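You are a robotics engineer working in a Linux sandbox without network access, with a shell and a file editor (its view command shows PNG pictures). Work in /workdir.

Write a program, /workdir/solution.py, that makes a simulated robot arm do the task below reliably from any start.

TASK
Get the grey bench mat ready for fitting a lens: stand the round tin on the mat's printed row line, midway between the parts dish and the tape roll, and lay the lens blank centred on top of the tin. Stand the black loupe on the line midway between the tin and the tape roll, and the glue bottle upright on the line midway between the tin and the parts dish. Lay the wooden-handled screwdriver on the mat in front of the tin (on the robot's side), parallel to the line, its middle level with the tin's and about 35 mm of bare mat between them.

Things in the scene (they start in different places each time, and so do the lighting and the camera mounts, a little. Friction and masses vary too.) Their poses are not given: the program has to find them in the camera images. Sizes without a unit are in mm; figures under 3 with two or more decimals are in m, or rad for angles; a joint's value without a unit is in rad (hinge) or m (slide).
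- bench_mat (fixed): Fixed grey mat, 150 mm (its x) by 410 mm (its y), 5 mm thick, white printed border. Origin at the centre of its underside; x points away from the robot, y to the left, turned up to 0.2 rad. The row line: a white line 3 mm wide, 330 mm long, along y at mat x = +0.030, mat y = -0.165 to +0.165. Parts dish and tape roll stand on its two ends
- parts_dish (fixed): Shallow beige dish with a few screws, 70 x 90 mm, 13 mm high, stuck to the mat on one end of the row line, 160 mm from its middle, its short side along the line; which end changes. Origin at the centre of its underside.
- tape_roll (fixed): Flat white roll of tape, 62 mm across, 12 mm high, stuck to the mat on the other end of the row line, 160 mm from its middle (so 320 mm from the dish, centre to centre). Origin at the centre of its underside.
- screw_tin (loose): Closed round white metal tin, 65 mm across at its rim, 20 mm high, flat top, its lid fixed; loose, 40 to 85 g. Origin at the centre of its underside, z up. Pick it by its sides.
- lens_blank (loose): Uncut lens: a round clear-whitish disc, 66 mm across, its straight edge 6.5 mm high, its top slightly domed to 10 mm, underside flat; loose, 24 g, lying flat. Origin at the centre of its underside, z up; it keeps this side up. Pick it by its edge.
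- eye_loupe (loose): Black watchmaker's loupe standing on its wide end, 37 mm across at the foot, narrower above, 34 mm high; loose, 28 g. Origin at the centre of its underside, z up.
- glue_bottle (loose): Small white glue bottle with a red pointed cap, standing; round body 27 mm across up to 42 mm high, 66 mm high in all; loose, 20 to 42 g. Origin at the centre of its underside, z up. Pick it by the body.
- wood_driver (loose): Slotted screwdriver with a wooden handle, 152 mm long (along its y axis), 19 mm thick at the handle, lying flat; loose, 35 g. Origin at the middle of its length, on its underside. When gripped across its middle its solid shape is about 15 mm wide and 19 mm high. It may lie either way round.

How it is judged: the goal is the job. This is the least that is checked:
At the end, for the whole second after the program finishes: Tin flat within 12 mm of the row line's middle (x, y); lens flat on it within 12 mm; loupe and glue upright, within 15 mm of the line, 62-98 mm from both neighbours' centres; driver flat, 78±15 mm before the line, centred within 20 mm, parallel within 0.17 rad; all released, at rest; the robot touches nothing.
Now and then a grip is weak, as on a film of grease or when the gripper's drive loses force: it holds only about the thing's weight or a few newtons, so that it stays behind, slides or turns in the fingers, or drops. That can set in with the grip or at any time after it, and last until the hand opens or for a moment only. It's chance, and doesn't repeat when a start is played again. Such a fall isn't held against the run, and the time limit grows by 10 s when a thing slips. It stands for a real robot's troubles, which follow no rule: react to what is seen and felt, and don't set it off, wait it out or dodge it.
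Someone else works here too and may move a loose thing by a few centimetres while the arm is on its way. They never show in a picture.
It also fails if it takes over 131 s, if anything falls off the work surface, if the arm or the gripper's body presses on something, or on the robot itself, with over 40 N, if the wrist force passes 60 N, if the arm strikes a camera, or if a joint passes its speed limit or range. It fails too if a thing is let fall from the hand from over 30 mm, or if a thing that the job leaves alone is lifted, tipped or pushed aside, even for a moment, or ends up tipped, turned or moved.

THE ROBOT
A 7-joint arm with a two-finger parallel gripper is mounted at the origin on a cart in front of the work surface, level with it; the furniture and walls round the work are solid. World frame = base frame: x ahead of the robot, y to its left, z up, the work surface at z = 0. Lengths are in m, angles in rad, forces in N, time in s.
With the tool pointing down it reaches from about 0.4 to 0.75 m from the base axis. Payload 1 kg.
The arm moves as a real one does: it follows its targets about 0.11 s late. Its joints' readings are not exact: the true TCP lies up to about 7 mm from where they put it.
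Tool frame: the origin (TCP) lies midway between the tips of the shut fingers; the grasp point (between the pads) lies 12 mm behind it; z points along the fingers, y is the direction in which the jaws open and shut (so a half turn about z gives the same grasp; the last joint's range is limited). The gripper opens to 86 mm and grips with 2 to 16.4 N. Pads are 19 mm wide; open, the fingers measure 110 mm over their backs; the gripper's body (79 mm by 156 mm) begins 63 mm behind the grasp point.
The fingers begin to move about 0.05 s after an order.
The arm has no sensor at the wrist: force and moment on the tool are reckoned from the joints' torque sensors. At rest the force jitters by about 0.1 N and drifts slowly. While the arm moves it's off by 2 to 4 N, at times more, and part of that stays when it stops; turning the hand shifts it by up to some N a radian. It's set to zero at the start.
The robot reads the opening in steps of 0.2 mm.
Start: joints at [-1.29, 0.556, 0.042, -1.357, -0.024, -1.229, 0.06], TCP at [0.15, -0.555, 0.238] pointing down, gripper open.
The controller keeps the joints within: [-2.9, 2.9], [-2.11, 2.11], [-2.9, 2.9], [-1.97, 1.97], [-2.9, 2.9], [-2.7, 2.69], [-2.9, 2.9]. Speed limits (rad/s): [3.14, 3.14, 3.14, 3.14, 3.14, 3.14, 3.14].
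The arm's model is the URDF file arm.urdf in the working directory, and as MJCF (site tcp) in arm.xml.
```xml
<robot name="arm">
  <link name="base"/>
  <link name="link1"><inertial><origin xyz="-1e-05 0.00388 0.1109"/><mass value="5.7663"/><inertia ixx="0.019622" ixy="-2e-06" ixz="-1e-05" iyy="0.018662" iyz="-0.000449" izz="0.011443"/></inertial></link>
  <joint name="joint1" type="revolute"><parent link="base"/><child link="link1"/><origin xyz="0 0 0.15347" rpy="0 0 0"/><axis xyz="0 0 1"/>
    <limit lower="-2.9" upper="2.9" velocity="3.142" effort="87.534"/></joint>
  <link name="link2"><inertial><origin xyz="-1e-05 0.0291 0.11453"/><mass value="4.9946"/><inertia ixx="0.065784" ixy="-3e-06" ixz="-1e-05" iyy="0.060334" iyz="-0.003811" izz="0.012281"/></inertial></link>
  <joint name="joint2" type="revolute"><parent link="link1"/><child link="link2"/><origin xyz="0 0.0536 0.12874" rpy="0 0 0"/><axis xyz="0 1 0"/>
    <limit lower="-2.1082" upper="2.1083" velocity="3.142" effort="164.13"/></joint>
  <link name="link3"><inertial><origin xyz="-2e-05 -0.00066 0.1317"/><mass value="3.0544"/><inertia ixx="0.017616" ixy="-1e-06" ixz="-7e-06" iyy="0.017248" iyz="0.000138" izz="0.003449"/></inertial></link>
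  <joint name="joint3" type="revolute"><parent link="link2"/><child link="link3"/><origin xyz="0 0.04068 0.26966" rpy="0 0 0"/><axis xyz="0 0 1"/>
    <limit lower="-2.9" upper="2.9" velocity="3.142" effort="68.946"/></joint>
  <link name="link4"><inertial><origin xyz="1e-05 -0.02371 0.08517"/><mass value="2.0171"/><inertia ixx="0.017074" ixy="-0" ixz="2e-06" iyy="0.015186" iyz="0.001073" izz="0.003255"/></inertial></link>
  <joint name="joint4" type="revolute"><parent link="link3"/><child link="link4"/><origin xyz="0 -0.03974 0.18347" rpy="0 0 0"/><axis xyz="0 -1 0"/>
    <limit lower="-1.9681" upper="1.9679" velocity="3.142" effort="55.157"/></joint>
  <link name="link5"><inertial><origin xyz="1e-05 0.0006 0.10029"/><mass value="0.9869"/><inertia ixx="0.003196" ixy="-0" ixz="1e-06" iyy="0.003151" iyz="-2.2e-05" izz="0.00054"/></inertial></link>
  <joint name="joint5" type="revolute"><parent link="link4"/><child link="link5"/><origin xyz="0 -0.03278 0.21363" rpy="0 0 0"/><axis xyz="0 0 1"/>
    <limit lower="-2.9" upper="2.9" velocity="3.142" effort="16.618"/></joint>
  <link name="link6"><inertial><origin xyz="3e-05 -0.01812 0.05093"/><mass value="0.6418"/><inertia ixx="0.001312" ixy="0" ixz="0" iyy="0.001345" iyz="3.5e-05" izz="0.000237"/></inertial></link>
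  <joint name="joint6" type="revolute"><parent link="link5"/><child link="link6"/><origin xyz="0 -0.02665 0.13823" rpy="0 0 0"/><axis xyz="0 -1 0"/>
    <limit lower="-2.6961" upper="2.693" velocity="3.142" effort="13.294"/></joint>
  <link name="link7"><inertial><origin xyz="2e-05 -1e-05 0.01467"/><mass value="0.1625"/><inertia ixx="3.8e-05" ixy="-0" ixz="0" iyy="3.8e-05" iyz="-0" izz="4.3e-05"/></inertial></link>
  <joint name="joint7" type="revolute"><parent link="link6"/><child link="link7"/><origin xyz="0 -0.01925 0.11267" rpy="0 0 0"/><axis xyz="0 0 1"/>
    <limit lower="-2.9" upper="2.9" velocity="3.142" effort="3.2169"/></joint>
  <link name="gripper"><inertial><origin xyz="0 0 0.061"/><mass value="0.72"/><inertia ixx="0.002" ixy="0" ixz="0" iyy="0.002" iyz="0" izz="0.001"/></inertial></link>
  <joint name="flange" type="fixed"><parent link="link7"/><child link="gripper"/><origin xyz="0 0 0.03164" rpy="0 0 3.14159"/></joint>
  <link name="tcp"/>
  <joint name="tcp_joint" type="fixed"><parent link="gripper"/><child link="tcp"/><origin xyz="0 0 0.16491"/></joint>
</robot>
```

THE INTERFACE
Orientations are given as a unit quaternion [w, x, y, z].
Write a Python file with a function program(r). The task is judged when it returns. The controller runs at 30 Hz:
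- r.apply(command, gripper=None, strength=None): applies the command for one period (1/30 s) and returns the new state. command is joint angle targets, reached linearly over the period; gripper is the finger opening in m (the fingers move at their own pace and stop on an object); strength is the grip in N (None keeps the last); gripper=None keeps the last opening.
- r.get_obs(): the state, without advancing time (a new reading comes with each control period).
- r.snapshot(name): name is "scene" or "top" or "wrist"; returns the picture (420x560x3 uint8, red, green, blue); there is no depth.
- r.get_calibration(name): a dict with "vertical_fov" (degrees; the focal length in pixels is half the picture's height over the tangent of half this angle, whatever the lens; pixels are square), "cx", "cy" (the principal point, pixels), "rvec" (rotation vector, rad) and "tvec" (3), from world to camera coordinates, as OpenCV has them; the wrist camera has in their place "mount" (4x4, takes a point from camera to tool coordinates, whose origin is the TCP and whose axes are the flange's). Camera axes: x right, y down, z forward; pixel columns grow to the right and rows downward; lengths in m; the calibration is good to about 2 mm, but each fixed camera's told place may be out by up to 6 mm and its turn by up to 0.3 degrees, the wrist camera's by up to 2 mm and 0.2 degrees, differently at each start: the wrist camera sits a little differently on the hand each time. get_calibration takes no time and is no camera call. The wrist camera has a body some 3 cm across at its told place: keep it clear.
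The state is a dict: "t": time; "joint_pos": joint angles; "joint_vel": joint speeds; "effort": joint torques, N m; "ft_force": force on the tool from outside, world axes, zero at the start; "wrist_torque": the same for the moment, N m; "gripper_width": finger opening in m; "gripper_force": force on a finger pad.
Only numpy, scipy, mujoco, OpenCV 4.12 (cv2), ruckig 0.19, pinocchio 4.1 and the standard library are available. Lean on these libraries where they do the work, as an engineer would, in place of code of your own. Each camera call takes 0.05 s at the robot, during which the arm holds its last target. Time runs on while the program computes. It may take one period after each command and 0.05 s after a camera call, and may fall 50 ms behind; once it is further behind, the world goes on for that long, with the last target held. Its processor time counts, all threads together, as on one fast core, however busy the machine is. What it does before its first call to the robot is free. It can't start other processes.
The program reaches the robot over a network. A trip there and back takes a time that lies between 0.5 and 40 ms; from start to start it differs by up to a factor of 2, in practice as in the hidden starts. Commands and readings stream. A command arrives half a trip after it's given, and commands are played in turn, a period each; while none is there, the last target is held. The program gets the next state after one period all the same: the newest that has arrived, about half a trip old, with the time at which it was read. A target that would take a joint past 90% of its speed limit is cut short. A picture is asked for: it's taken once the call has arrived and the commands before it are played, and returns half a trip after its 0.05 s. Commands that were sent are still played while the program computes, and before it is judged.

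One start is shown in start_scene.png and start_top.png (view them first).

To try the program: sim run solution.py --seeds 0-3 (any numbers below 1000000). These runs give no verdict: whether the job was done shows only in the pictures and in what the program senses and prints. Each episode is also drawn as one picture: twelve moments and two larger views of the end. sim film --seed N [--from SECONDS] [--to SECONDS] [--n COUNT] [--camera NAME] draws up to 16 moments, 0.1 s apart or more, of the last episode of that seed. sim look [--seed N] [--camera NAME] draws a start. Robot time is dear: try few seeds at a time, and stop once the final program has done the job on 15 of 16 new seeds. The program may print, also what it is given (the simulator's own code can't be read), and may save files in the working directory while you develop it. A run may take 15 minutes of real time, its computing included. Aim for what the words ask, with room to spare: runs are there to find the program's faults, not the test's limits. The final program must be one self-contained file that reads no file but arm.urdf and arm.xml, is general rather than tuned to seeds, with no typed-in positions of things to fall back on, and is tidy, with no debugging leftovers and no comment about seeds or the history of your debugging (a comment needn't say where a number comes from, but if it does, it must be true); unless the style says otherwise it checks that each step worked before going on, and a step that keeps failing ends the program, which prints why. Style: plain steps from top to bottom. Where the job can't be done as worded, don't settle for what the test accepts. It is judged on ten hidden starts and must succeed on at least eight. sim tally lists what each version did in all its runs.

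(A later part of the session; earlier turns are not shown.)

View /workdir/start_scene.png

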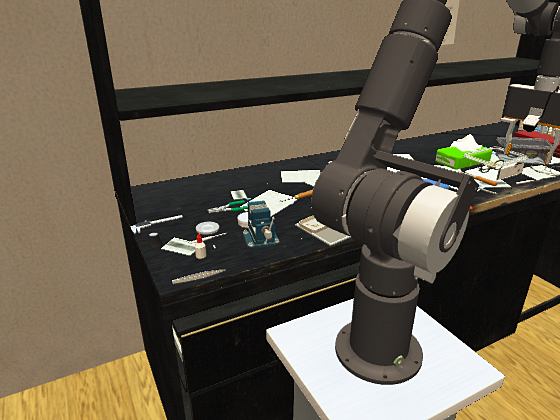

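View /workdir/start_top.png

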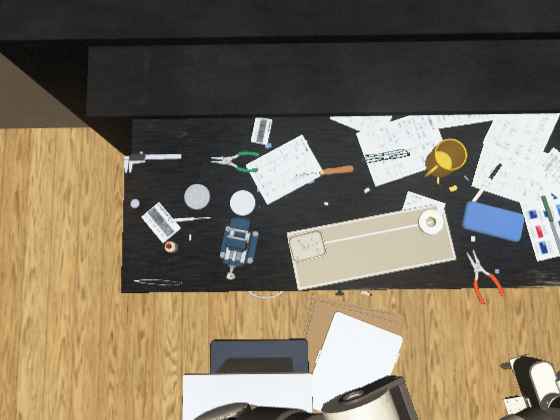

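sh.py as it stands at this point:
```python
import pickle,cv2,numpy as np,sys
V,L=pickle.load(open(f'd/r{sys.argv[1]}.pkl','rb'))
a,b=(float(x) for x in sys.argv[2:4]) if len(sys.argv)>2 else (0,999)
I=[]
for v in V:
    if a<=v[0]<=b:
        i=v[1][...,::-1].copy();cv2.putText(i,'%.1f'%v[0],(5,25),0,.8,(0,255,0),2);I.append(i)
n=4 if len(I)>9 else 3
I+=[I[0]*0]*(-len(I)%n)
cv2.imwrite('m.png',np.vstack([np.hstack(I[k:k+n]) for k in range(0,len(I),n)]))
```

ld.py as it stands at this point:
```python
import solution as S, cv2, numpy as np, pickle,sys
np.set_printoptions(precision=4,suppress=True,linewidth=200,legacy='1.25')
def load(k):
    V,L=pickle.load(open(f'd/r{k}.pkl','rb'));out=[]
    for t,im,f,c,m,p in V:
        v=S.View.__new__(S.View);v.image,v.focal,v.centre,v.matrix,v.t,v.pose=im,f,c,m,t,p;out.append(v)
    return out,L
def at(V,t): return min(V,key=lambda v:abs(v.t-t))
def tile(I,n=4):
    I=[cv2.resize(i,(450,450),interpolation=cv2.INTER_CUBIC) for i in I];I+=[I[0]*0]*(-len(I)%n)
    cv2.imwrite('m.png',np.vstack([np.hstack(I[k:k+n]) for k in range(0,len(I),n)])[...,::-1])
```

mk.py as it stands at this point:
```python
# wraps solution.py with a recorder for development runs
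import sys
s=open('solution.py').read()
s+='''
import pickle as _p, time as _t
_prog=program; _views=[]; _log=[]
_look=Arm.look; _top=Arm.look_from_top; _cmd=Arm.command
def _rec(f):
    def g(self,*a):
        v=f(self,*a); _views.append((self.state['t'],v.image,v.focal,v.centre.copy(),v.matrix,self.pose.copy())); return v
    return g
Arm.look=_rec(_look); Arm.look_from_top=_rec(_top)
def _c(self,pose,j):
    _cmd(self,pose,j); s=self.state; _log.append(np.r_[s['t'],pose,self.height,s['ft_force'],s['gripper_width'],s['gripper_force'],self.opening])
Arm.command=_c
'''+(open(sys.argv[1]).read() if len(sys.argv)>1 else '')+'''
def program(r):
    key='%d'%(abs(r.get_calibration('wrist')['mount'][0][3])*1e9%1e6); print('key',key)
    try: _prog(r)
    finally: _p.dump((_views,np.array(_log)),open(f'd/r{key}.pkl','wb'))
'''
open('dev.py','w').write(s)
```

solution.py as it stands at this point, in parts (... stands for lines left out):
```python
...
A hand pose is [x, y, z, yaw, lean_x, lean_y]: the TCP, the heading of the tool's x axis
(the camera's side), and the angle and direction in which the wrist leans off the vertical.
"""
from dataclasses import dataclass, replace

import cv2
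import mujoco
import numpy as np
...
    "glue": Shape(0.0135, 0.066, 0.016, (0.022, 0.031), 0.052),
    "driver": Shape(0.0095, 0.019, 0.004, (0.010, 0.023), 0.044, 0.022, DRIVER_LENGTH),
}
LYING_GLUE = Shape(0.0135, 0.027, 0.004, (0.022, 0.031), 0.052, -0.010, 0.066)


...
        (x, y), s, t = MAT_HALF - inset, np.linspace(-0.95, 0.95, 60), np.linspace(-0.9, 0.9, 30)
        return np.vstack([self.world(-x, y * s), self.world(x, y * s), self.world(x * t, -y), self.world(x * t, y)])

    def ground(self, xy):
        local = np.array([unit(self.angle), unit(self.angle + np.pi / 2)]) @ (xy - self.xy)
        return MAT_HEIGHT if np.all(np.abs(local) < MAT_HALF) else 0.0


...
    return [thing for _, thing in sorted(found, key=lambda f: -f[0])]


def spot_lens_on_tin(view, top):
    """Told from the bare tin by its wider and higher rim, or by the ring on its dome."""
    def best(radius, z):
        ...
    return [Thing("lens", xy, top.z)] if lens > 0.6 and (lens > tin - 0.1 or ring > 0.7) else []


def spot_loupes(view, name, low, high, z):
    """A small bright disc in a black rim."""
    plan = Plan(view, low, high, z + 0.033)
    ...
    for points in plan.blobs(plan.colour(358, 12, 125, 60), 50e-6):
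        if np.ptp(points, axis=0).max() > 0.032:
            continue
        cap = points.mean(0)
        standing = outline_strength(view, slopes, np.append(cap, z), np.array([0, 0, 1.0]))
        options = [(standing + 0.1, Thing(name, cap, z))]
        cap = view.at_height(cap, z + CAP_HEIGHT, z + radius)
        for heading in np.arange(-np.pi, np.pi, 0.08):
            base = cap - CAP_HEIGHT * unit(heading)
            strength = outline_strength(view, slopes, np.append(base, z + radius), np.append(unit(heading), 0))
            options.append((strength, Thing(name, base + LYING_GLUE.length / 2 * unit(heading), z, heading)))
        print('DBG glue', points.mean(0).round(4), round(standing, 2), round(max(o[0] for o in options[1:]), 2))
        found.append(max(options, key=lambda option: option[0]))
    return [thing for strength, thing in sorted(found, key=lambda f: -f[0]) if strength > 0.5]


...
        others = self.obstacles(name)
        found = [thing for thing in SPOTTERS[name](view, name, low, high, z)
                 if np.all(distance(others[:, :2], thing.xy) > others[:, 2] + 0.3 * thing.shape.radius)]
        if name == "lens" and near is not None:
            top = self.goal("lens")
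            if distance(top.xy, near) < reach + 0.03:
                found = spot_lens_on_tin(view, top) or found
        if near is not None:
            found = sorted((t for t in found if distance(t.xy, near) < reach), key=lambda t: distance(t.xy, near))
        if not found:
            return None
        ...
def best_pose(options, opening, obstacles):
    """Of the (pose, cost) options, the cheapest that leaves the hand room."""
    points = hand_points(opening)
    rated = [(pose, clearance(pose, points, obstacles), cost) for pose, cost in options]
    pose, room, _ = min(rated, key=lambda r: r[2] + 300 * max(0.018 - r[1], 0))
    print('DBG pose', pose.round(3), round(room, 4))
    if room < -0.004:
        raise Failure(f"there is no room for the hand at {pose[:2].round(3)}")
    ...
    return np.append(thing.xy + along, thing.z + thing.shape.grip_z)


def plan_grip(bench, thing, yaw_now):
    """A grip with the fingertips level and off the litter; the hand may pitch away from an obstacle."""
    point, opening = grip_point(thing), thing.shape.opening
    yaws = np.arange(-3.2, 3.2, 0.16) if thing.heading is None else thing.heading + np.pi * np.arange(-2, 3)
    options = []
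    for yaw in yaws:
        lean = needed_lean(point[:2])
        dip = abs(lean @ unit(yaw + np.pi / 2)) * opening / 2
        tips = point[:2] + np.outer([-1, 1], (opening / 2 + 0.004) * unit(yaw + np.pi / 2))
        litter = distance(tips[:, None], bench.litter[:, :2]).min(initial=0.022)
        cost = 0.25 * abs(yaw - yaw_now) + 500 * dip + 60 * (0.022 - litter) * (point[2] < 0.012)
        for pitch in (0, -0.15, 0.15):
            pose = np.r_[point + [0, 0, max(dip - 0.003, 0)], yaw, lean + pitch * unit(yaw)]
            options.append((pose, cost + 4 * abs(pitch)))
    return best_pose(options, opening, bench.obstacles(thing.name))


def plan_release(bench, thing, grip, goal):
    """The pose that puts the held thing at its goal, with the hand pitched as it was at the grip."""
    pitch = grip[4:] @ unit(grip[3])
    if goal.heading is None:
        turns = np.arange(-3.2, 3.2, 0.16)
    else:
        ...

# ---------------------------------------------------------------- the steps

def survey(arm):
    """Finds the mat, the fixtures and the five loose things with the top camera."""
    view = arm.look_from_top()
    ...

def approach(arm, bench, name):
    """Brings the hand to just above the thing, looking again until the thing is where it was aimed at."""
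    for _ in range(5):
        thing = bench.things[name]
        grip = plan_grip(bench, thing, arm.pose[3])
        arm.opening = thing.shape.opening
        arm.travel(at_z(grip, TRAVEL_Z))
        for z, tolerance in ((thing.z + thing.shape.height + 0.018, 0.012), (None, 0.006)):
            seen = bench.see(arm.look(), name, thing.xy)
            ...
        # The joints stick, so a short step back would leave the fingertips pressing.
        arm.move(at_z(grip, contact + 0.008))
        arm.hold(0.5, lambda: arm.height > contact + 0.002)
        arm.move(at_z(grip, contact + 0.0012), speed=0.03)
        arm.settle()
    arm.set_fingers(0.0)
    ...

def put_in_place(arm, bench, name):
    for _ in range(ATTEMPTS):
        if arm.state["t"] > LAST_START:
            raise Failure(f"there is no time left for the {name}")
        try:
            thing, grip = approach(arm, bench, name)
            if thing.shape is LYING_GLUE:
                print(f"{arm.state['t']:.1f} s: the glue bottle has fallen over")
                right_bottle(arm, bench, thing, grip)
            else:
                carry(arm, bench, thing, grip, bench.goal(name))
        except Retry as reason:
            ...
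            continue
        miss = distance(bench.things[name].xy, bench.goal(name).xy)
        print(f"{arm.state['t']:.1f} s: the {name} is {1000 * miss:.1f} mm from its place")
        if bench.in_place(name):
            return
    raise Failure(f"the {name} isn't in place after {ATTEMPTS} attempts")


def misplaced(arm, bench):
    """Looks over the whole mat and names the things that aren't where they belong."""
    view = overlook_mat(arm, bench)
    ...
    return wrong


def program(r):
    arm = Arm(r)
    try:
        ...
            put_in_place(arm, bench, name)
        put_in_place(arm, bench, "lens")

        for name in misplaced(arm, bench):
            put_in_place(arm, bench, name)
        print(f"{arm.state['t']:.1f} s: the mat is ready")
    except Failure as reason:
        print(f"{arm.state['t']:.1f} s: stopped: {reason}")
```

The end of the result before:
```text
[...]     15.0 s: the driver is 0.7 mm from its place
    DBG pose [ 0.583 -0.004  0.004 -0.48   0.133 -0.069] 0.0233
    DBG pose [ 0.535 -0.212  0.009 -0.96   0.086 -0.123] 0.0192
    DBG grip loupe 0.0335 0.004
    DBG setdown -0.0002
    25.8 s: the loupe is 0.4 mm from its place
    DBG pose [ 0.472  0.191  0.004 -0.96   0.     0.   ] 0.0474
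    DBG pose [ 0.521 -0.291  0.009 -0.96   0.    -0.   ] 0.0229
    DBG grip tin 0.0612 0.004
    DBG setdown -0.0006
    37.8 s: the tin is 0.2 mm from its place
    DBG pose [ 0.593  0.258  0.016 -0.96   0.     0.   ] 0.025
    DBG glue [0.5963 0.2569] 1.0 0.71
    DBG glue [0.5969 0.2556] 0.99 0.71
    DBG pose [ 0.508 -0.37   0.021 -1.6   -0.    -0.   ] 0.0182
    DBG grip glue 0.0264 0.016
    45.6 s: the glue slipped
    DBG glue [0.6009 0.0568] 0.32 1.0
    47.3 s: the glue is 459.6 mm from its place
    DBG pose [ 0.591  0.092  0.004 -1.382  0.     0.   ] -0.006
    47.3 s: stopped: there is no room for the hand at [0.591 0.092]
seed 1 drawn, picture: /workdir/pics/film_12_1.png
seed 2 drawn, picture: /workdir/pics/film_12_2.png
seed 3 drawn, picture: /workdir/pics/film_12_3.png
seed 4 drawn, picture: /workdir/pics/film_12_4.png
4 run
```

```bash
cd /workdir; python3 sh.py 535322 37 54; mv m.png m1.png; python3 sh.py 536987 39 54
```

View /workdir/m1.png

View /workdir/m.png

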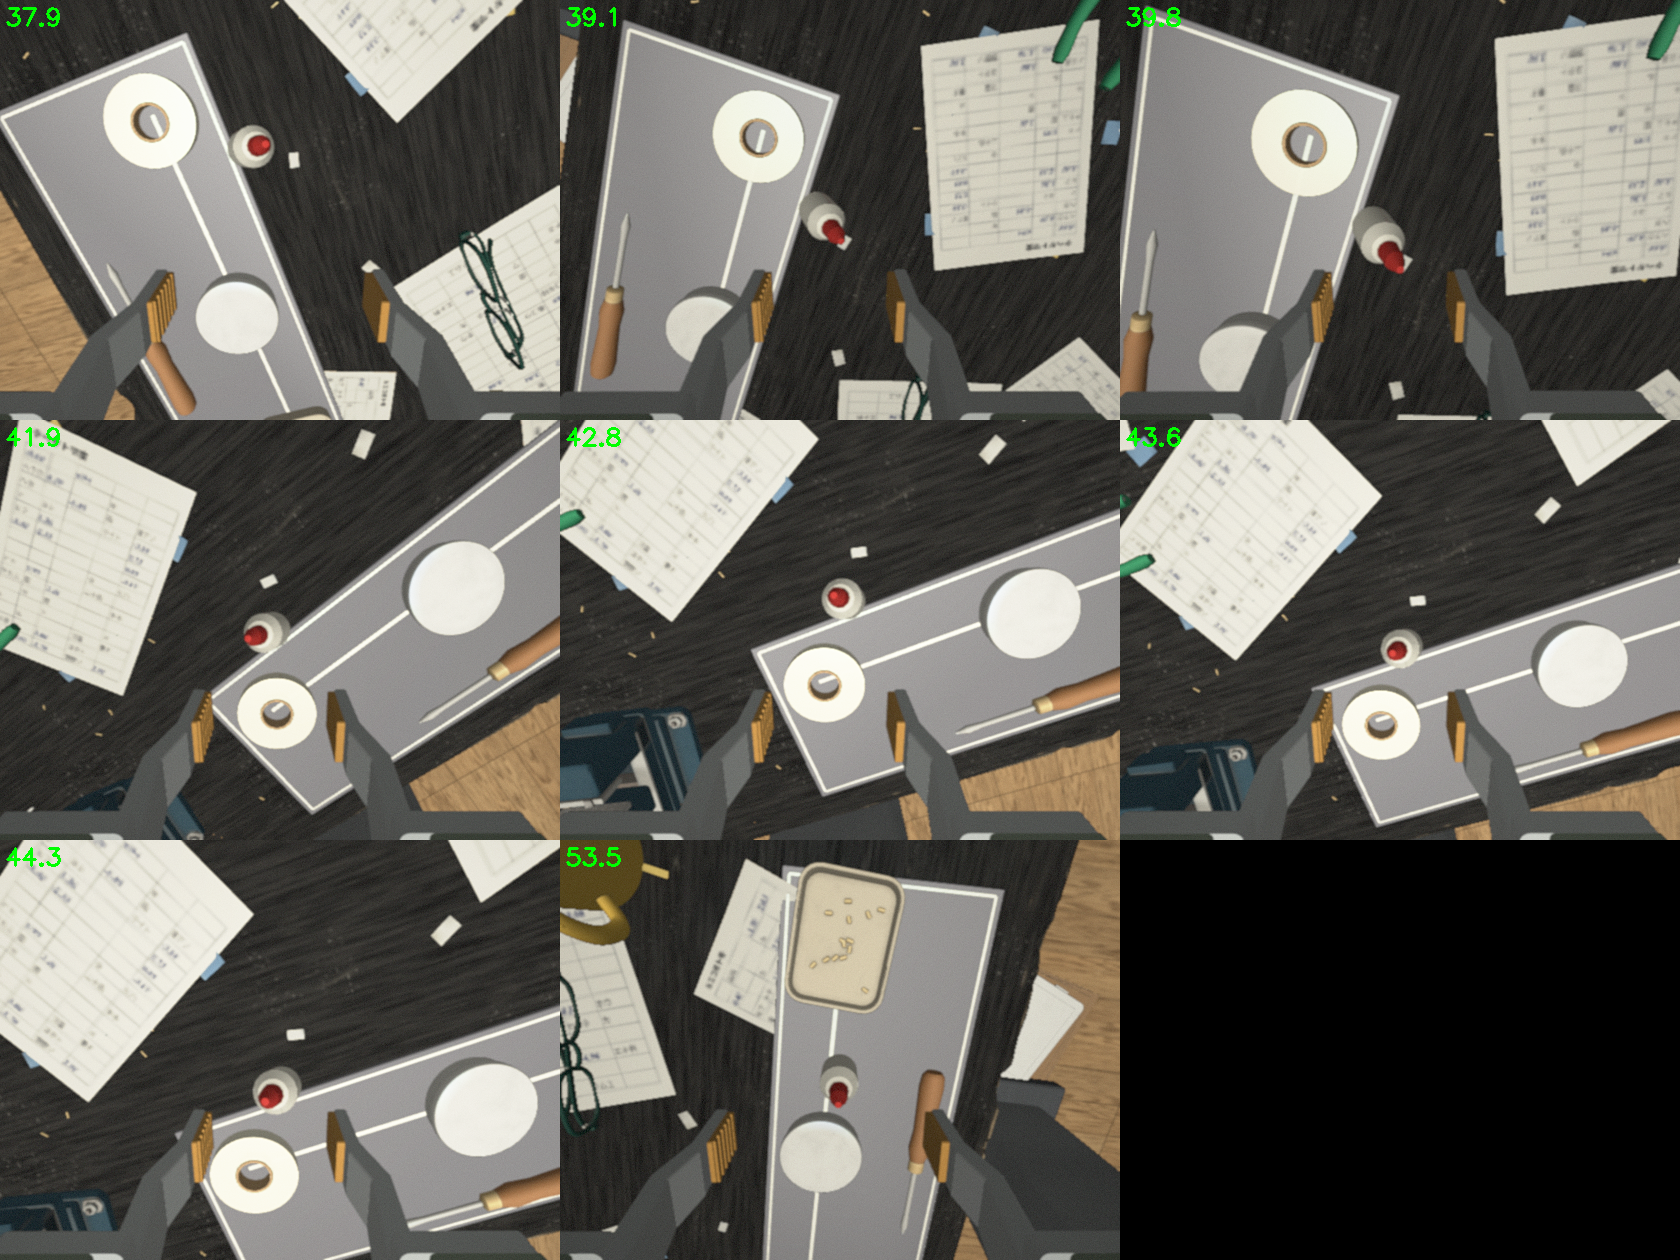

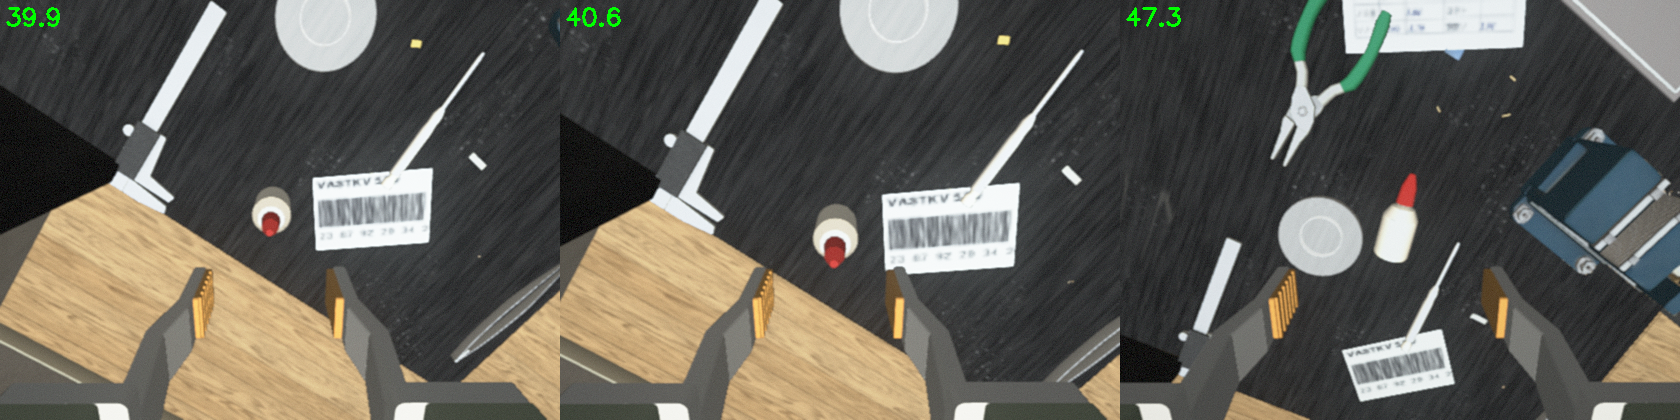

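```bash
cd /workdir; python3 - <<'E'
s=open('solution.py').read()
def rep(a,b):
    global s
    assert s.count(a)==1,(s.count(a),a)
    s=s.replace(a,b)
def cut(a,b,new):
    global s
    i=s.index(a);j=s.index(b,i);s=s[:i]+new+s[j:]
cut("        cap = points.mean(0)\n","        cap = view.at_height(cap",'''        cap, options = points.mean(0), []
        for tilt in [np.zeros(2), *(0.2 * unit(np.arange(8) * np.pi / 4).T)]:
            base = cap - CAP_HEIGHT * tilt
            strength = outline_strength(view, slopes, np.append(base, z), np.append(tilt, np.sqrt(1 - tilt @ tilt)))
            options.append((strength + (0.1 if tilt.any() else 0.25), Thing(name, base + 0.025 * tilt, z)))
''')
rep("round(standing, 2), round(max(o[0] for o in options[1:]), 2))","round(options[0][0] - .25, 2), round(max(o[0] for o in options[1:9]) - .1, 2), round(max(o[0] for o in options[9:]), 2))")
rep("if strength > 0.5]","if strength > 0.7]")
rep("LYING_GLUE = Shape(0.0135, 0.027, 0.004, (0.022, 0.031), 0.052,","LYING_GLUE = Shape(0.0135, 0.027, 0.004, (0.022, 0.031), 0.044,")
rep('''    def ground(self, xy):
''','''    def ground(self, xy, margin=0.0):
''')
rep("np.abs(local) < MAT_HALF)","np.abs(local) < MAT_HALF + margin)")
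cut("    rated = [(pose","    print('DBG pose'",'''    pose, room, least = None, -1.0, np.inf
    for option, cost in sorted(options, key=lambda o: o[1]):
        if cost >= least:
            break
        gap = clearance(option, points, obstacles)
        cost += 300 * max(0.018 - gap, 0) + 2000 * max(0.002 - gap, 0)
        if cost < least:
            pose, room, least = option, gap, cost
''')
cut("def plan_grip(","def plan_release(",'''def plan_grip(bench, thing, yaw_now):
    """A grip with the fingertips level and over bare ground; it may pitch or sit higher to miss an obstacle."""
    point, opening = grip_point(thing), thing.shape.opening
    lean = needed_lean(point[:2])
    yaws = np.arange(-3.2, 3.2, 0.16) if thing.heading is None else thing.heading + np.pi * np.arange(-2, 3)
    options = []
    for yaw in yaws:
        jaws = unit(yaw + np.pi / 2)
        dip = abs(lean @ jaws) * opening / 2
        cost = 0.25 * abs(yaw - yaw_now) + 500 * dip
        if point[2] < 0.012:
            tips = point[:2] + np.outer([-1, 1], (opening / 2 + 0.004) * jaws)
            cost += 60 * (0.022 - distance(tips[:, None], bench.litter[:, :2]).min(initial=0.022))
            cost += 3 * any(bench.mat.ground(tip, 0.012) > thing.z for tip in tips)
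        for pitch, higher in product((0, -0.15, 0.15), (0, min(0.007, 0.3 * thing.shape.height))):
            pose = np.r_[point + [0, 0, max(dip - 0.003, higher)], yaw, lean + pitch * unit(yaw)]
            options.append((pose, cost + 4 * abs(pitch) + 4 * (higher > 0)))
    return best_pose(options, opening, bench.obstacles(thing.name))


''')
rep("from dataclasses import dataclass, replace\n","from dataclasses import dataclass, replace\nfrom itertools import product\n")
rep("contact + 0.0012)","contact + 0.0005)")
cut("def spot_lens_on_tin(","def spot_loupes(",'''def spot_stack(view, top):
    """Centres of the tin and of a lens on it, each None if not seen.

    The lens is told from the bare tin by its wider and higher rim, or by the ring on its dome.
    """
    def best(radius, z):
        circles = Plan(view, top.xy - 0.085, top.xy + 0.085, z).circles(radius, 0.3)
        return next((c for c in circles if distance(c[1], top.xy) < 0.042), (0, None))

    tin, tin_xy = best(0.0325, top.z)
    lens, lens_xy = best(0.033, top.z + 0.0065)
    ring, ring_xy = best(0.016, top.z + 0.0065)
    print('DBG ontin', round(lens, 2), round(tin, 2), round(ring, 2), lens_xy, tin_xy, ring_xy)
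    if ring > 0.8 and (lens_xy is None or distance(ring_xy, lens_xy) > 0.005):
        lens_xy = ring_xy
    stacked = ring > 0.8 or lens > max(0.6, tin - 0.1)
    return tin_xy if tin > 0.75 else None, lens_xy if stacked else None


''')
cut('''        if name == "lens" and near is not None:
''','''        if near is not None:
            found = sorted''','''        if name == "lens" and near is not None and distance(self.things["tin"].xy, near) < reach + 0.03:
            top, tin = self.goal("lens"), self.things["tin"]
            tin_xy, lens_xy = spot_stack(view, top)
            if tin_xy is not None and distance(tin_xy, tin.xy) > 0.008:
                tin.xy = tin_xy
            if lens_xy is not None and distance(lens_xy, tin.xy) < tin.shape.radius:
                found = [Thing(name, lens_xy, top.z)]
''')
rep('''            thing, grip = approach(arm, bench, name)
            if thing.shape is LYING_GLUE:
''','''            thing, grip = approach(arm, bench, name)
            if bench.in_place(name):
                arm.rise()
            elif thing.shape is LYING_GLUE:
''')
rep('''        if bench.in_place(name):
            return
''','''        if bench.in_place(name) or (name == "lens" and not bench.in_place("tin", 0.008)):
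            return
''')
cut("def misplaced(","def program(",'''def put_lens_aside(arm, bench):
    """Frees the tin by laying the lens on a bare corner of the mat."""
    corner = Thing("lens", bench.mat.world(-0.04, -0.15), MAT_HEIGHT)
    for _ in range(ATTEMPTS):
        try:
            carry(arm, bench, *approach(arm, bench, "lens"), corner)
        except Retry as reason:
            note(arm, f"the lens needs another try: {reason}")
        if not bench.lens_on_tin():
            return
    raise Failure("the lens won't come off the tin")


def misplaced(arm, bench):
    """Looks over the whole mat and names the things that aren't where they belong."""
    view = overlook_mat(arm, bench)
    wrong = [name for name in ("driver", "loupe", "glue", "lens")
             if not (bench.see(view, name, bench.things[name].xy) and bench.in_place(name, 0.008))]
    print('DBG final', {n: (1000 * (t.xy - bench.goal(n).xy)).round(1).tolist() for n, t in bench.things.items()})
    if not bench.in_place("tin", 0.008):
        wrong = [name for name in wrong if name != "lens"] + ["tin", "lens"]
    return wrong


''')
cut("        for name in misplaced(arm, bench):","    except Failure",'''        for _ in range(3):
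            wrong = misplaced(arm, bench)
            if not wrong:
                note(arm, "the mat is ready")
                return
            for name in wrong:
                if name == "tin" and bench.lens_on_tin():
                    put_lens_aside(arm, bench)
                put_in_place(arm, bench, name)
        raise Failure(f"the last look keeps doubting the {' and the '.join(wrong)}")
''')
import re
s=re.sub(r'''print\(f"\{arm.state\['t'\]:.1f\} s: (.*)"\)''',lambda m:'note(arm, %s"%s")'%('f' if '{' in m.group(1) else '',m.group(1)),s)
rep("def survey(arm):",'''def note(arm, text):
    print(f"{arm.state['t']:.1f} s: {text}")


def survey(arm):''')
rep('''        if arm.state["t"] > LAST_START:
            raise Failure(f"there is no time left for the {name}")
        try:''','''        try:''')
rep('''    for _ in range(5):
        thing = bench.things[name]
''','''    for _ in range(5):
        if arm.state["t"] > LAST_START:
            raise Failure(f"there is no time left for the {name}")
        thing = bench.things[name]
''')
open('solution.py','w').write(s)
E
cat > t6.py <<'E'
from ld import *
V,L=load(535322)
for t in (37.9,39.1,39.8,41.9,42.8,43.6,44.3):
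    c=np.array([.55,-.186]);print(S.spot_bottles(at(V,t),'glue',c-.1,c+.1,0))
E
python3 t6.py
python3 - <<'E'
s=open('inj.py').read()
s=s.replace(s.split('\n')[0],"_PLAN={'535169':[('glue',2.3),('glue',.9)],'535322':[('glue',2.0),('glue',1.0)],'536987':[('glue',1.3)]}")
s+='''
_pip=put_in_place;_once=[1]
def put_in_place(arm,bench,name):
    key='%d'%(abs(arm.robot.get_calibration('wrist')['mount'][0][3])*1e9%1e6)
    if key=='536289' and name=='tin' and _once:
        _once.pop();g=bench.goal('tin');th,gr=approach(arm,bench,'tin');carry(arm,bench,th,gr,Thing('tin',g.xy+[.019,.008],g.z));bench.things['tin']=g
    else:_pip(arm,bench,name)
'''
open('inj.py','w').write(s)
E
python3 mk.py inj.py; sim run dev.py --seeds 1-4 > r.txt 2>&1; grep -vE 'DBG (disc|mat|carry|driver|loupe|calib|contact None)' r.txt | cut -c1-250
```

```text
DBG glue [ 0.5499 -0.1863] 0.67 1.0 0.69
[Thing(name='glue', xy=array([ 0.5447, -0.1863]), z=0, heading=None)]
DBG glue [ 0.5511 -0.1877] 0.62 0.83 0.6
[Thing(name='glue', xy=array([ 0.5511, -0.1929]), z=0, heading=None)]
DBG glue [ 0.5518 -0.1884] 0.55 0.79 0.68
[Thing(name='glue', xy=array([ 0.5518, -0.1936]), z=0, heading=None)]
DBG glue [ 0.5512 -0.1849] 0.59 0.97 0.7
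[Thing(name='glue', xy=array([ 0.546 , -0.1849]), z=0, heading=None)]
DBG glue [ 0.551 -0.185] 0.68 0.99 0.64
[Thing(name='glue', xy=array([ 0.5458, -0.185 ]), z=0, heading=None)]
DBG glue [ 0.5508 -0.1861] 0.65 0.93 0.64
[Thing(name='glue', xy=array([ 0.5456, -0.1861]), z=0, heading=None)]
DBG glue [ 0.5508 -0.1852] 0.59 0.84 0.69
[Thing(name='glue', xy=array([ 0.5456, -0.1852]), z=0, heading=None)]
seed 1: ran (92.93 s, 1.05 s of it while the program computed)
  peaks (forces smoothed over 0.04 s; joint_speed as a share of its limit): {'wrist_N': 12.46, 'joint_speed': 0.61}
  printed:
    key 536289
    DBG glue [0.6018 0.1357] 1.0 1.0 0.77
    DBG pose [ 0.649 -0.258  0.004 -1.465 -0.062 -0.   ] 0.0185
    DBG pose [ 4.300e-01 -2.750e-01  9.000e-03 -1.395e+00 -1.000e-03  7.000e-03] 0.0663
    DBG grip driver 0.0142 0.0041
    DBG setdown 0.0009
    15.1 s: the driver is 1.6 mm from its place
    DBG pose [ 0.59  -0.002  0.004 -0.64   0.12  -0.09 ] 0.0235
    DBG pose [ 0.488 -0.161  0.009 -0.64   0.12  -0.09 ] 0.0201
    DBG grip loupe 0.0336 0.0039
    DBG setdown 0.0003
    25.4 s: the loupe is 2.1 mm from its place
    DBG pose [ 0.598  0.126  0.016 -0.8    0.     0.   ] 0.0184
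    DBG glue [0.6048 0.1271] 1.0 0.96 0.5
    DBG glue [0.6048 0.1275] 0.97 0.93 0.51
    DBG pose [ 0.516 -0.318  0.021 -1.28   0.    -0.   ] 0.0187
    DBG grip glue 0.0264 0.0159
    DBG setdown -0.0005
    DBG glue [ 0.5192 -0.3191] 0.89 0.84 0.61
    37.3 s: the glue is 3.7 mm from its place
    DBG pose [ 0.469  0.17   0.004 -0.96   0.     0.   ] 0.0348
    DBG pose [ 0.521 -0.232  0.009 -0.96   0.    -0.   ] 0.0181
    DBG grip tin 0.0612 0.004
    DBG setdown -0.0004
    DBG pose [ 0.563  0.258  0.001 -0.96   0.     0.   ] 0.0504
    DBG pose [ 0.502 -0.24   0.026 -0.96   0.    -0.   ] 0.03
    DBG contact -0.00046473296616162275
    DBG grip lens 0.0646 0.0007
    DBG setdown -0.0001
    DBG ontin 1.03 0.93 0.81 [ 0.50431091 -0.2385576 ] [ 0.52423293 -0.2296117 ] [ 0.5059065  -0.23962132]
    61.0 s: the lens is 21.8 mm from its place
    DBG glue [ 0.5146 -0.3201] 0.95 0.81 0.65
    DBG ontin 1.01 0.85 0.37 [ 0.49994396 -0.23961572] [ 0.51942077 -0.23077896] [ 0.50637219 -0.22318803]
    DBG final {'driver': [-4.2, -1.6], 'glue': [-1.0, -1.6], 'loupe': [-0.9, -0.5], 'tin': [22.7, 10.1], 'lens': [-24.3, -10.0]}
    DBG pose [ 0.5   -0.24   0.026  0.8    0.     0.   ] 0.0194
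    DBG ontin 1.12 0.87 1.01 [ 0.50067789 -0.24087775] [ 0.5204904  -0.23170713] [ 0.5022808  -0.23980914]
    DBG ontin 1.12 0.99 1.3 [ 0.50065218 -0.24060342] [ 0.52045781 -0.23140573] [ 0.50217812 -0.23945896]
    DBG pose [ 0.459 -0.4    0.006  0.32   0.     0.   ] 0.0153
    DBG grip lens 0.0642 0.0259
    DBG setdown -0.0006
    DBG pose [ 0.524 -0.23   0.009  1.28   0.     0.   ] 0.026
    DBG pose [ 0.502 -0.24   0.009  1.28   0.     0.   ] 0.0199
    DBG grip tin 0.061 0.009
    DBG setdown -0.0
    80.3 s: the tin is 2.1 mm from its place
    DBG pose [ 0.459 -0.399  0.006  0.16   0.     0.   ] 0.0156
    DBG pose [ 0.499 -0.24   0.026 -0.48   0.    -0.   ] 0.0204
    DBG contact 0.004285114077847814
    DBG grip lens 0.0646 0.0055
    DBG setdown 0.0
    DBG ontin 1.01 0.92 1.21 [ 0.50333721 -0.23947175] [ 0.50197005 -0.2360209 ] [ 0.50440134 -0.24053587]
    90.4 s: the lens is 3.9 mm from its place
    DBG glue [ 0.5147 -0.3198] 0.95 0.8 0.66
    DBG ontin 0.88 0.85 0.6 [ 0.50020414 -0.24030909] [ 0.49905578 -0.23711245] [ 0.49948979 -0.24173777]
    DBG final {'driver': [-4.2, -1.5], 'glue': [-0.9, -1.3], 'loupe': [-1.6, -0.4], 'tin': [-2.1, 0.1], 'lens': [0.7, -0.7]}
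    91.6 s: the mat is ready
seed 2: ran (91.42 s, 0.82 s of it while the program computed)
  peaks (forces smoothed over 0.04 s; joint_speed as a share of its limit): {'wrist_N': 18.92, 'joint_speed': 0.6}; upsets: ['screw_tin was moved 19 mm at 16.3 s']
  printed:
    key 535169
    DBG glue [0.5911 0.27  ] 1.0 1.0 0.94
    DBG pose [ 0.644 -0.195  0.004 -1.406 -0.047 -0.   ] 0.0205
    DBG pose [ 4.130e-01 -3.190e-01  9.000e-03 -1.739e+00  1.000e-03  6.000e-03] 0.0663
    DBG grip driver 0.014 0.004
    DBG setdown 0.0006
    15.0 s: the driver is 0.1 mm from its place
    DBG pose [ 0.601 -0.003  0.004 -0.8    0.105 -0.108] 0.0182
    DBG pose [ 0.505 -0.231  0.009 -0.96   0.086 -0.123] 0.0193
    DBG grip loupe 0.0338 0.0039
    20.7 s: the loupe slipped
    DBG setdown None
    24.7 s: the loupe is 251.6 mm from its place
    DBG pose [ 0.603  0.001  0.004 -0.48  -0.133  0.069] 0.0195
    DBG pose [ 0.505 -0.231  0.009 -1.12  -0.065  0.135] 0.0212
    DBG grip loupe 0.0335 0.0039
    DBG setdown 0.0001
    34.9 s: the loupe is 1.2 mm from its place
    DBG pose [ 0.611  0.141  0.004 -1.44   0.     0.   ] 0.025
    DBG moved tin
    DBG pose [ 0.633  0.13   0.004 -1.6   -0.01   0.   ] 0.024
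    DBG pose [ 0.492 -0.31   0.009 -1.12   0.    -0.   ] 0.0194
    DBG grip tin 0.061 0.0039
    DBG setdown 0.0003
    47.0 s: the tin is 0.4 mm from its place
    DBG pose [ 0.578  0.267  0.016 -1.12   0.     0.   ] 0.0342
    DBG glue [0.5836 0.2637] 1.0 0.97 0.85
    DBG glue [0.5841 0.2632] 0.98 0.91 0.72
    DBG pose [ 0.479 -0.389  0.021 -1.6   -0.    -0.   ] 0.0182
    DBG grip glue 0.0262 0.016
    55.9 s: the glue slipped
    DBG glue [ 0.5644 -0.0759] 0.91 0.74 0.75
    57.6 s: the glue is 324.3 mm from its place
    DBG pose [ 0.564 -0.076  0.016 -1.44   0.    -0.   ] 0.019
    DBG glue [ 0.5647 -0.0769] 1.0 0.94 0.77
    DBG glue [ 0.565 -0.077] 0.96 0.9 0.72
    DBG pose [ 0.479 -0.389  0.021 -1.6   -0.    -0.   ] 0.0182
    DBG grip glue 0.0264 0.0159
    63.6 s: the glue slipped
    DBG glue [ 0.5915 -0.1337] 0.96 0.82 0.78
    65.3 s: the glue is 278.7 mm from its place
    DBG pose [ 0.592 -0.134  0.016 -2.24   0.    -0.   ] 0.019
    DBG glue [ 0.5925 -0.1349] 1.0 0.99 0.78
    DBG glue [ 0.5923 -0.1347] 1.0 0.95 0.72
    DBG pose [ 0.479 -0.389  0.021 -1.76  -0.    -0.   ] 0.0208
    DBG grip glue 0.0262 0.0159
    DBG setdown -0.0002
    DBG glue [ 0.4794 -0.3887] 0.93 0.84 0.7
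    76.2 s: the glue is 0.6 mm from its place
    DBG pose [ 4.62e-01  1.78e-01  1.00e-03 -1.12e+00  0.00e+00  0.00e+00] 0.0276
    DBG pose [ 0.492 -0.31   0.026 -1.12   0.    -0.   ] 0.03
    DBG contact 0.0002842893017160021
    DBG grip lens 0.0644 0.0013
    DBG setdown 0.0
    DBG ontin 1.12 0.92 1.29 [ 0.49231822 -0.31006809] [ 0.49195711 -0.30991204] [ 0.49285011 -0.31166375]
    88.7 s: the lens is 0.8 mm from its place
    DBG glue [ 0.4758 -0.3895] 0.83 0.81 0.66
    DBG ontin 1.05 0.65 0.84 [ 0.48957423 -0.3117483 ] [ 0.48909534 -0.31076859] [ 0.49100337 -0.31103373]
    DBG final {'driver': [-4.6, -2.8], 'glue': [-3.0, -0.9], 'loupe': [-2.1, -2.3], 'tin': [-0.4, 0.1], 'lens': [-2.1, -2.1]}
    90.1 s: the mat is ready
seed 3: ran (78.33 s, 0.52 s of it while the program computed)
  peaks (forces smoothed over 0.04 s; joint_speed as a share of its limit): {'wrist_N': 13.88, 'joint_speed': 0.63}; upsets: ['screw_tin was moved 25 mm at 5.4 s']
  printed:
    key 535322
    DBG glue [0.4653 0.182 ] 1.0 1.0 1.0
    DBG pose [ 0.637 -0.21   0.004 -1.662 -0.023 -0.   ] 0.0227
    DBG pose [ 0.411 -0.332  0.009 -1.541  0.    -0.003] 0.0659
    DBG grip driver 0.014 0.0039
    DBG setdown 0.0006
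    15.2 s: the driver is 0.9 mm from its place
    DBG pose [ 0.586 -0.001  0.004  0.16   0.148  0.024] 0.0188
    DBG moved tin
    DBG pose [0.577 0.016 0.004 0.16  0.148 0.024] 0.0222
    DBG pose [ 0.487 -0.308  0.009  0.16   0.148  0.024] 0.0502
    DBG grip tin 0.061 0.004
    DBG setdown 0.0001
    26.8 s: the tin is 0.4 mm from its place
    DBG pose [0.458 0.187 0.016 0.16  0.    0.   ] 0.0443
    DBG glue [0.4635 0.1826] 1.0 0.98 0.74
    DBG glue [0.4632 0.1826] 0.97 0.94 0.67
    DBG pose [ 0.489 -0.388  0.021  1.6   -0.     0.   ] 0.0212
    DBG grip glue 0.0264 0.016
    35.2 s: the glue slipped
    DBG glue [ 0.5916 -0.0197] 1.0 1.0 0.59
    36.9 s: the glue is 382.0 mm from its place
    DBG pose [ 0.592 -0.02   0.016  2.4    0.     0.   ] 0.0216
    DBG glue [ 0.5924 -0.0209] 1.0 1.0 0.6
    DBG glue [ 0.593 -0.021] 1.0 0.98 0.65
    DBG pose [ 0.489 -0.388  0.021  1.6   -0.     0.   ] 0.0212
    DBG grip glue 0.0262 0.0159
    43.8 s: the glue slipped
    DBG glue [ 0.5338 -0.1196] 0.78 0.76 0.97
    45.5 s: the glue is 271.8 mm from its place
    DBG pose [ 0.534 -0.12   0.016  0.64   0.     0.   ] 0.0205
    DBG glue [ 0.5476 -0.1213] 0.5 0.66 0.98
    DBG moved glue
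    DBG pose [ 0.549 -0.104  0.004  1.2   -0.054 -0.14 ] 0.0219
    DBG glue [ 0.5433 -0.1189] 0.65 0.71 1.0
    DBG glue [ 0.5437 -0.1137] 0.6 0.62 1.0
    49.1 s: the glue bottle has fallen over
    DBG pose [ 0.591 -0.15   0.004 -1.475 -0.014  0.149] 0.0297
    DBG grip glue 0.0262 0.0026
    DBG setdown -0.0013
    DBG glue [ 0.5896 -0.1337] 0.66 0.72 1.0
    58.8 s: the glue is 268.2 mm from its place
    DBG pose [ 0.591 -0.149  0.004 -1.483  0.    -0.   ] 0.0274
    DBG glue [ 0.5895 -0.1376] 0.68 0.72 1.0
    DBG glue [ 0.5901 -0.1436] 0.64 0.76 0.87
    DBG moved glue
    DBG pose [ 0.59  -0.144  0.016 -1.44   0.    -0.   ] 0.0274
    DBG glue [ 0.59   -0.1367] 0.67 0.71 1.0
    DBG moved glue
    DBG pose [ 0.591 -0.149  0.004 -1.483  0.    -0.   ] 0.0275
    DBG glue [ 0.5897 -0.1371] 0.67 0.71 1.0
    DBG glue [ 0.5898 -0.1434] 0.65 0.76 0.88
    DBG moved glue
    DBG pose [ 0.59  -0.143  0.016 -1.44   0.    -0.   ] 0.0277
    DBG glue [ 0.59   -0.1368] 0.68 0.7 1.0
    DBG moved glue
    DBG pose [ 0.591 -0.149  0.004 -1.483  0.    -0.   ] 0.0275
    DBG glue [ 0.5898 -0.1371] 0.68 0.73 1.0
    DBG glue [ 0.5898 -0.1434] 0.65 0.75 0.87
    DBG moved glue
    65.2 s: the glue needs another try: it isn't seen in the same place twice
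    DBG pose [ 0.59  -0.143  0.016 -1.44   0.    -0.   ] 0.0277
    DBG glue [ 0.5899 -0.1369] 0.67 0.7 1.0
    DBG moved glue
    DBG pose [ 0.591 -0.149  0.004 -1.483  0.    -0.   ] 0.0276
    DBG glue [ 0.5897 -0.1371] 0.68 0.72 1.0
    DBG glue [ 0.5897 -0.1434] 0.65 0.76 0.88
    DBG moved glue
    DBG pose [ 0.59  -0.143  0.016 -1.44   0.    -0.   ] 0.0277
    DBG glue [ 0.5899 -0.1369] 0.68 0.71 1.0
    DBG moved glue
    DBG pose [ 0.591 -0.149  0.004 -1.483  0.    -0.   ] 0.0275
    DBG glue [ 0.5897 -0.1371] 0.69 0.72 1.0
    DBG glue [ 0.5897 -0.1435] 0.64 0.75 0.87
    DBG moved glue
    DBG pose [ 0.59  -0.143  0.016 -1.44   0.    -0.   ] 0.0278
    DBG glue [ 0.5898 -0.137 ] 0.67 0.71 1.0
    DBG moved glue
    70.9 s: the glue needs another try: it isn't seen in the same place twice
    DBG pose [ 0.591 -0.149  0.004 -1.483  0.    -0.   ] 0.0276
    DBG glue [ 0.5897 -0.1371] 0.68 0.71 1.0
    DBG glue [ 0.5897 -0.1435] 0.65 0.76 0.87
    DBG moved glue
    DBG pose [ 0.59  -0.144  0.016 -1.44   0.    -0.   ] 0.0278
    DBG glue [ 0.5899 -0.1367] 0.67 0.71 1.0
    DBG moved glue
    DBG pose [ 0.591 -0.149  0.004 -1.483  0.    -0.   ] 0.0275
    DBG glue [ 0.5897 -0.1371] 0.68 0.72 1.0
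    DBG glue [ 0.5897 -0.1435] 0.65 0.76 0.87
    DBG moved glue
    DBG pose [ 0.59  -0.143  0.016 -1.44   0.    -0.   ] 0.0277
    DBG glue [ 0.5899 -0.1367] 0.67 0.71 1.0
    DBG moved glue
    DBG pose [ 0.591 -0.149  0.004 -1.483  0.    -0.   ] 0.0276
    DBG glue [ 0.5898 -0.137 ] 0.69 0.72 1.0
    DBG glue [ 0.5902 -0.1434] 0.65 0.75 0.88
    DBG moved glue
    77.0 s: the glue needs another try: it isn't seen in the same place twice
    77.0 s: stopped: the glue isn't in place after 6 attempts
seed 4: ran (97.84 s, 0.89 s of it while the program computed)
  peaks (forces smoothed over 0.04 s; joint_speed as a share of its limit): {'wrist_N': 14.06, 'joint_speed': 0.66}
  printed:
    key 536987
    DBG glue [0.5939 0.264 ] 1.0 1.0 0.87
    DBG pose [ 0.649 -0.191  0.004 -1.662 -0.062 -0.   ] 0.0185
    DBG pose [ 4.420e-01 -2.990e-01  9.000e-03 -1.742e+00 -1.000e-03 -6.000e-03] 0.0658
    DBG grip driver 0.0142 0.004
    DBG setdown 0.0008
    15.0 s: the driver is 0.7 mm from its place
    DBG pose [ 0.583 -0.004  0.004 -0.48   0.133 -0.069] 0.0233
    DBG pose [ 0.535 -0.212  0.009 -0.96   0.086 -0.123] 0.0192
    DBG grip loupe 0.0335 0.0039
    DBG setdown -0.0001
    25.8 s: the loupe is 0.4 mm from its place
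    DBG pose [ 0.472  0.191  0.004 -0.96   0.     0.   ] 0.0474
    DBG pose [ 0.521 -0.291  0.009 -0.96   0.    -0.   ] 0.0229
    DBG grip tin 0.0612 0.0039
    DBG setdown -0.0007
    37.7 s: the tin is 0.8 mm from its place
    DBG pose [ 0.593  0.258  0.016 -0.96   0.     0.   ] 0.025
    DBG glue [0.5963 0.2569] 1.0 0.93 0.7
    DBG glue [0.5968 0.256 ] 0.99 0.9 0.69
    DBG pose [ 0.508 -0.37   0.021 -1.6   -0.    -0.   ] 0.0182
    DBG grip glue 0.0264 0.016
    45.5 s: the glue slipped
    DBG glue [0.5918 0.0653] 0.32 0.46 1.0
    47.2 s: the glue is 467.8 mm from its place
    DBG pose [ 0.585  0.102  0.011 -1.462  0.016 -0.149] 0.0025
    DBG glue [0.5887 0.0624] 0.33 0.4 1.0
    DBG glue [0.5882 0.0576] 0.24 0.31 1.0
    49.0 s: the glue bottle has fallen over
    DBG pose [ 0.469  0.23   0.004 -1.462  0.016 -0.149] 0.0522
    DBG grip glue 0.026 0.0109
    DBG setdown 0.0072
    DBG glue [0.4736 0.1901] 0.45 0.5 1.0
    56.5 s: the glue is 589.9 mm from its place
    DBG pose [ 0.472  0.229  0.004 -1.542  0.     0.   ] 0.071
    DBG glue [0.4731 0.1931] 0.46 0.57 1.0
    DBG glue [0.4728 0.1903] 0.38 0.46 1.0
    58.3 s: the glue bottle has fallen over
    DBG grip glue 0.0264 0.011
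    DBG setdown 0.0053
    DBG glue [0.4667 0.2386] 1.0 0.99 0.97
    71.0 s: the glue is 609.5 mm from its place
    DBG pose [0.467 0.239 0.016 1.6   0.    0.   ] 0.0824
    DBG glue [0.4668 0.2385] 1.0 0.99 0.94
    DBG glue [0.4669 0.2385] 0.96 0.98 0.88
    DBG pose [ 0.508 -0.37   0.021  1.44   0.     0.   ] 0.0203
    DBG grip glue 0.0264 0.016
    DBG setdown -0.0007
    DBG glue [ 0.5071 -0.3693] 1.0 0.9 0.55
    83.0 s: the glue is 0.5 mm from its place
    DBG pose [ 6.38e-01  1.31e-01  1.00e-03  1.44e+00 -2.50e-02  0.00e+00] 0.0226
    DBG pose [ 0.522 -0.291  0.026  1.44  -0.    -0.003] 0.0299
    DBG contact 0.0006094191490547919
    DBG grip lens 0.0642 0.0017
    DBG setdown 0.0016
    DBG ontin 1.13 0.97 1.26 [ 0.52099758 -0.29252115] [ 0.51949466 -0.29075532] [ 0.52099758 -0.29092361]
    94.8 s: the lens is 1.6 mm from its place
    DBG glue [ 0.5071 -0.3689] 1.0 0.85 0.65
    DBG ontin 1.05 0.7 0.59 [ 0.52043786 -0.29183401] [ 0.51924534 -0.29155367] [ 0.51972353 -0.29111968]
    DBG final {'driver': [-2.1, -0.0], 'glue': [-0.5, 0.7], 'loupe': [-1.7, -0.1], 'tin': [0.7, -0.4], 'lens': [-1.4, -0.7]}
    96.5 s: the mat is ready
seed 1 drawn, picture: /workdir/pics/film_16_1.png
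seed 2 drawn, picture: /workdir/pics/film_16_2.png
seed 3 drawn, picture: /workdir/pics/film_16_3.png
seed 4 drawn, picture: /workdir/pics/film_16_4.png
4 run
```

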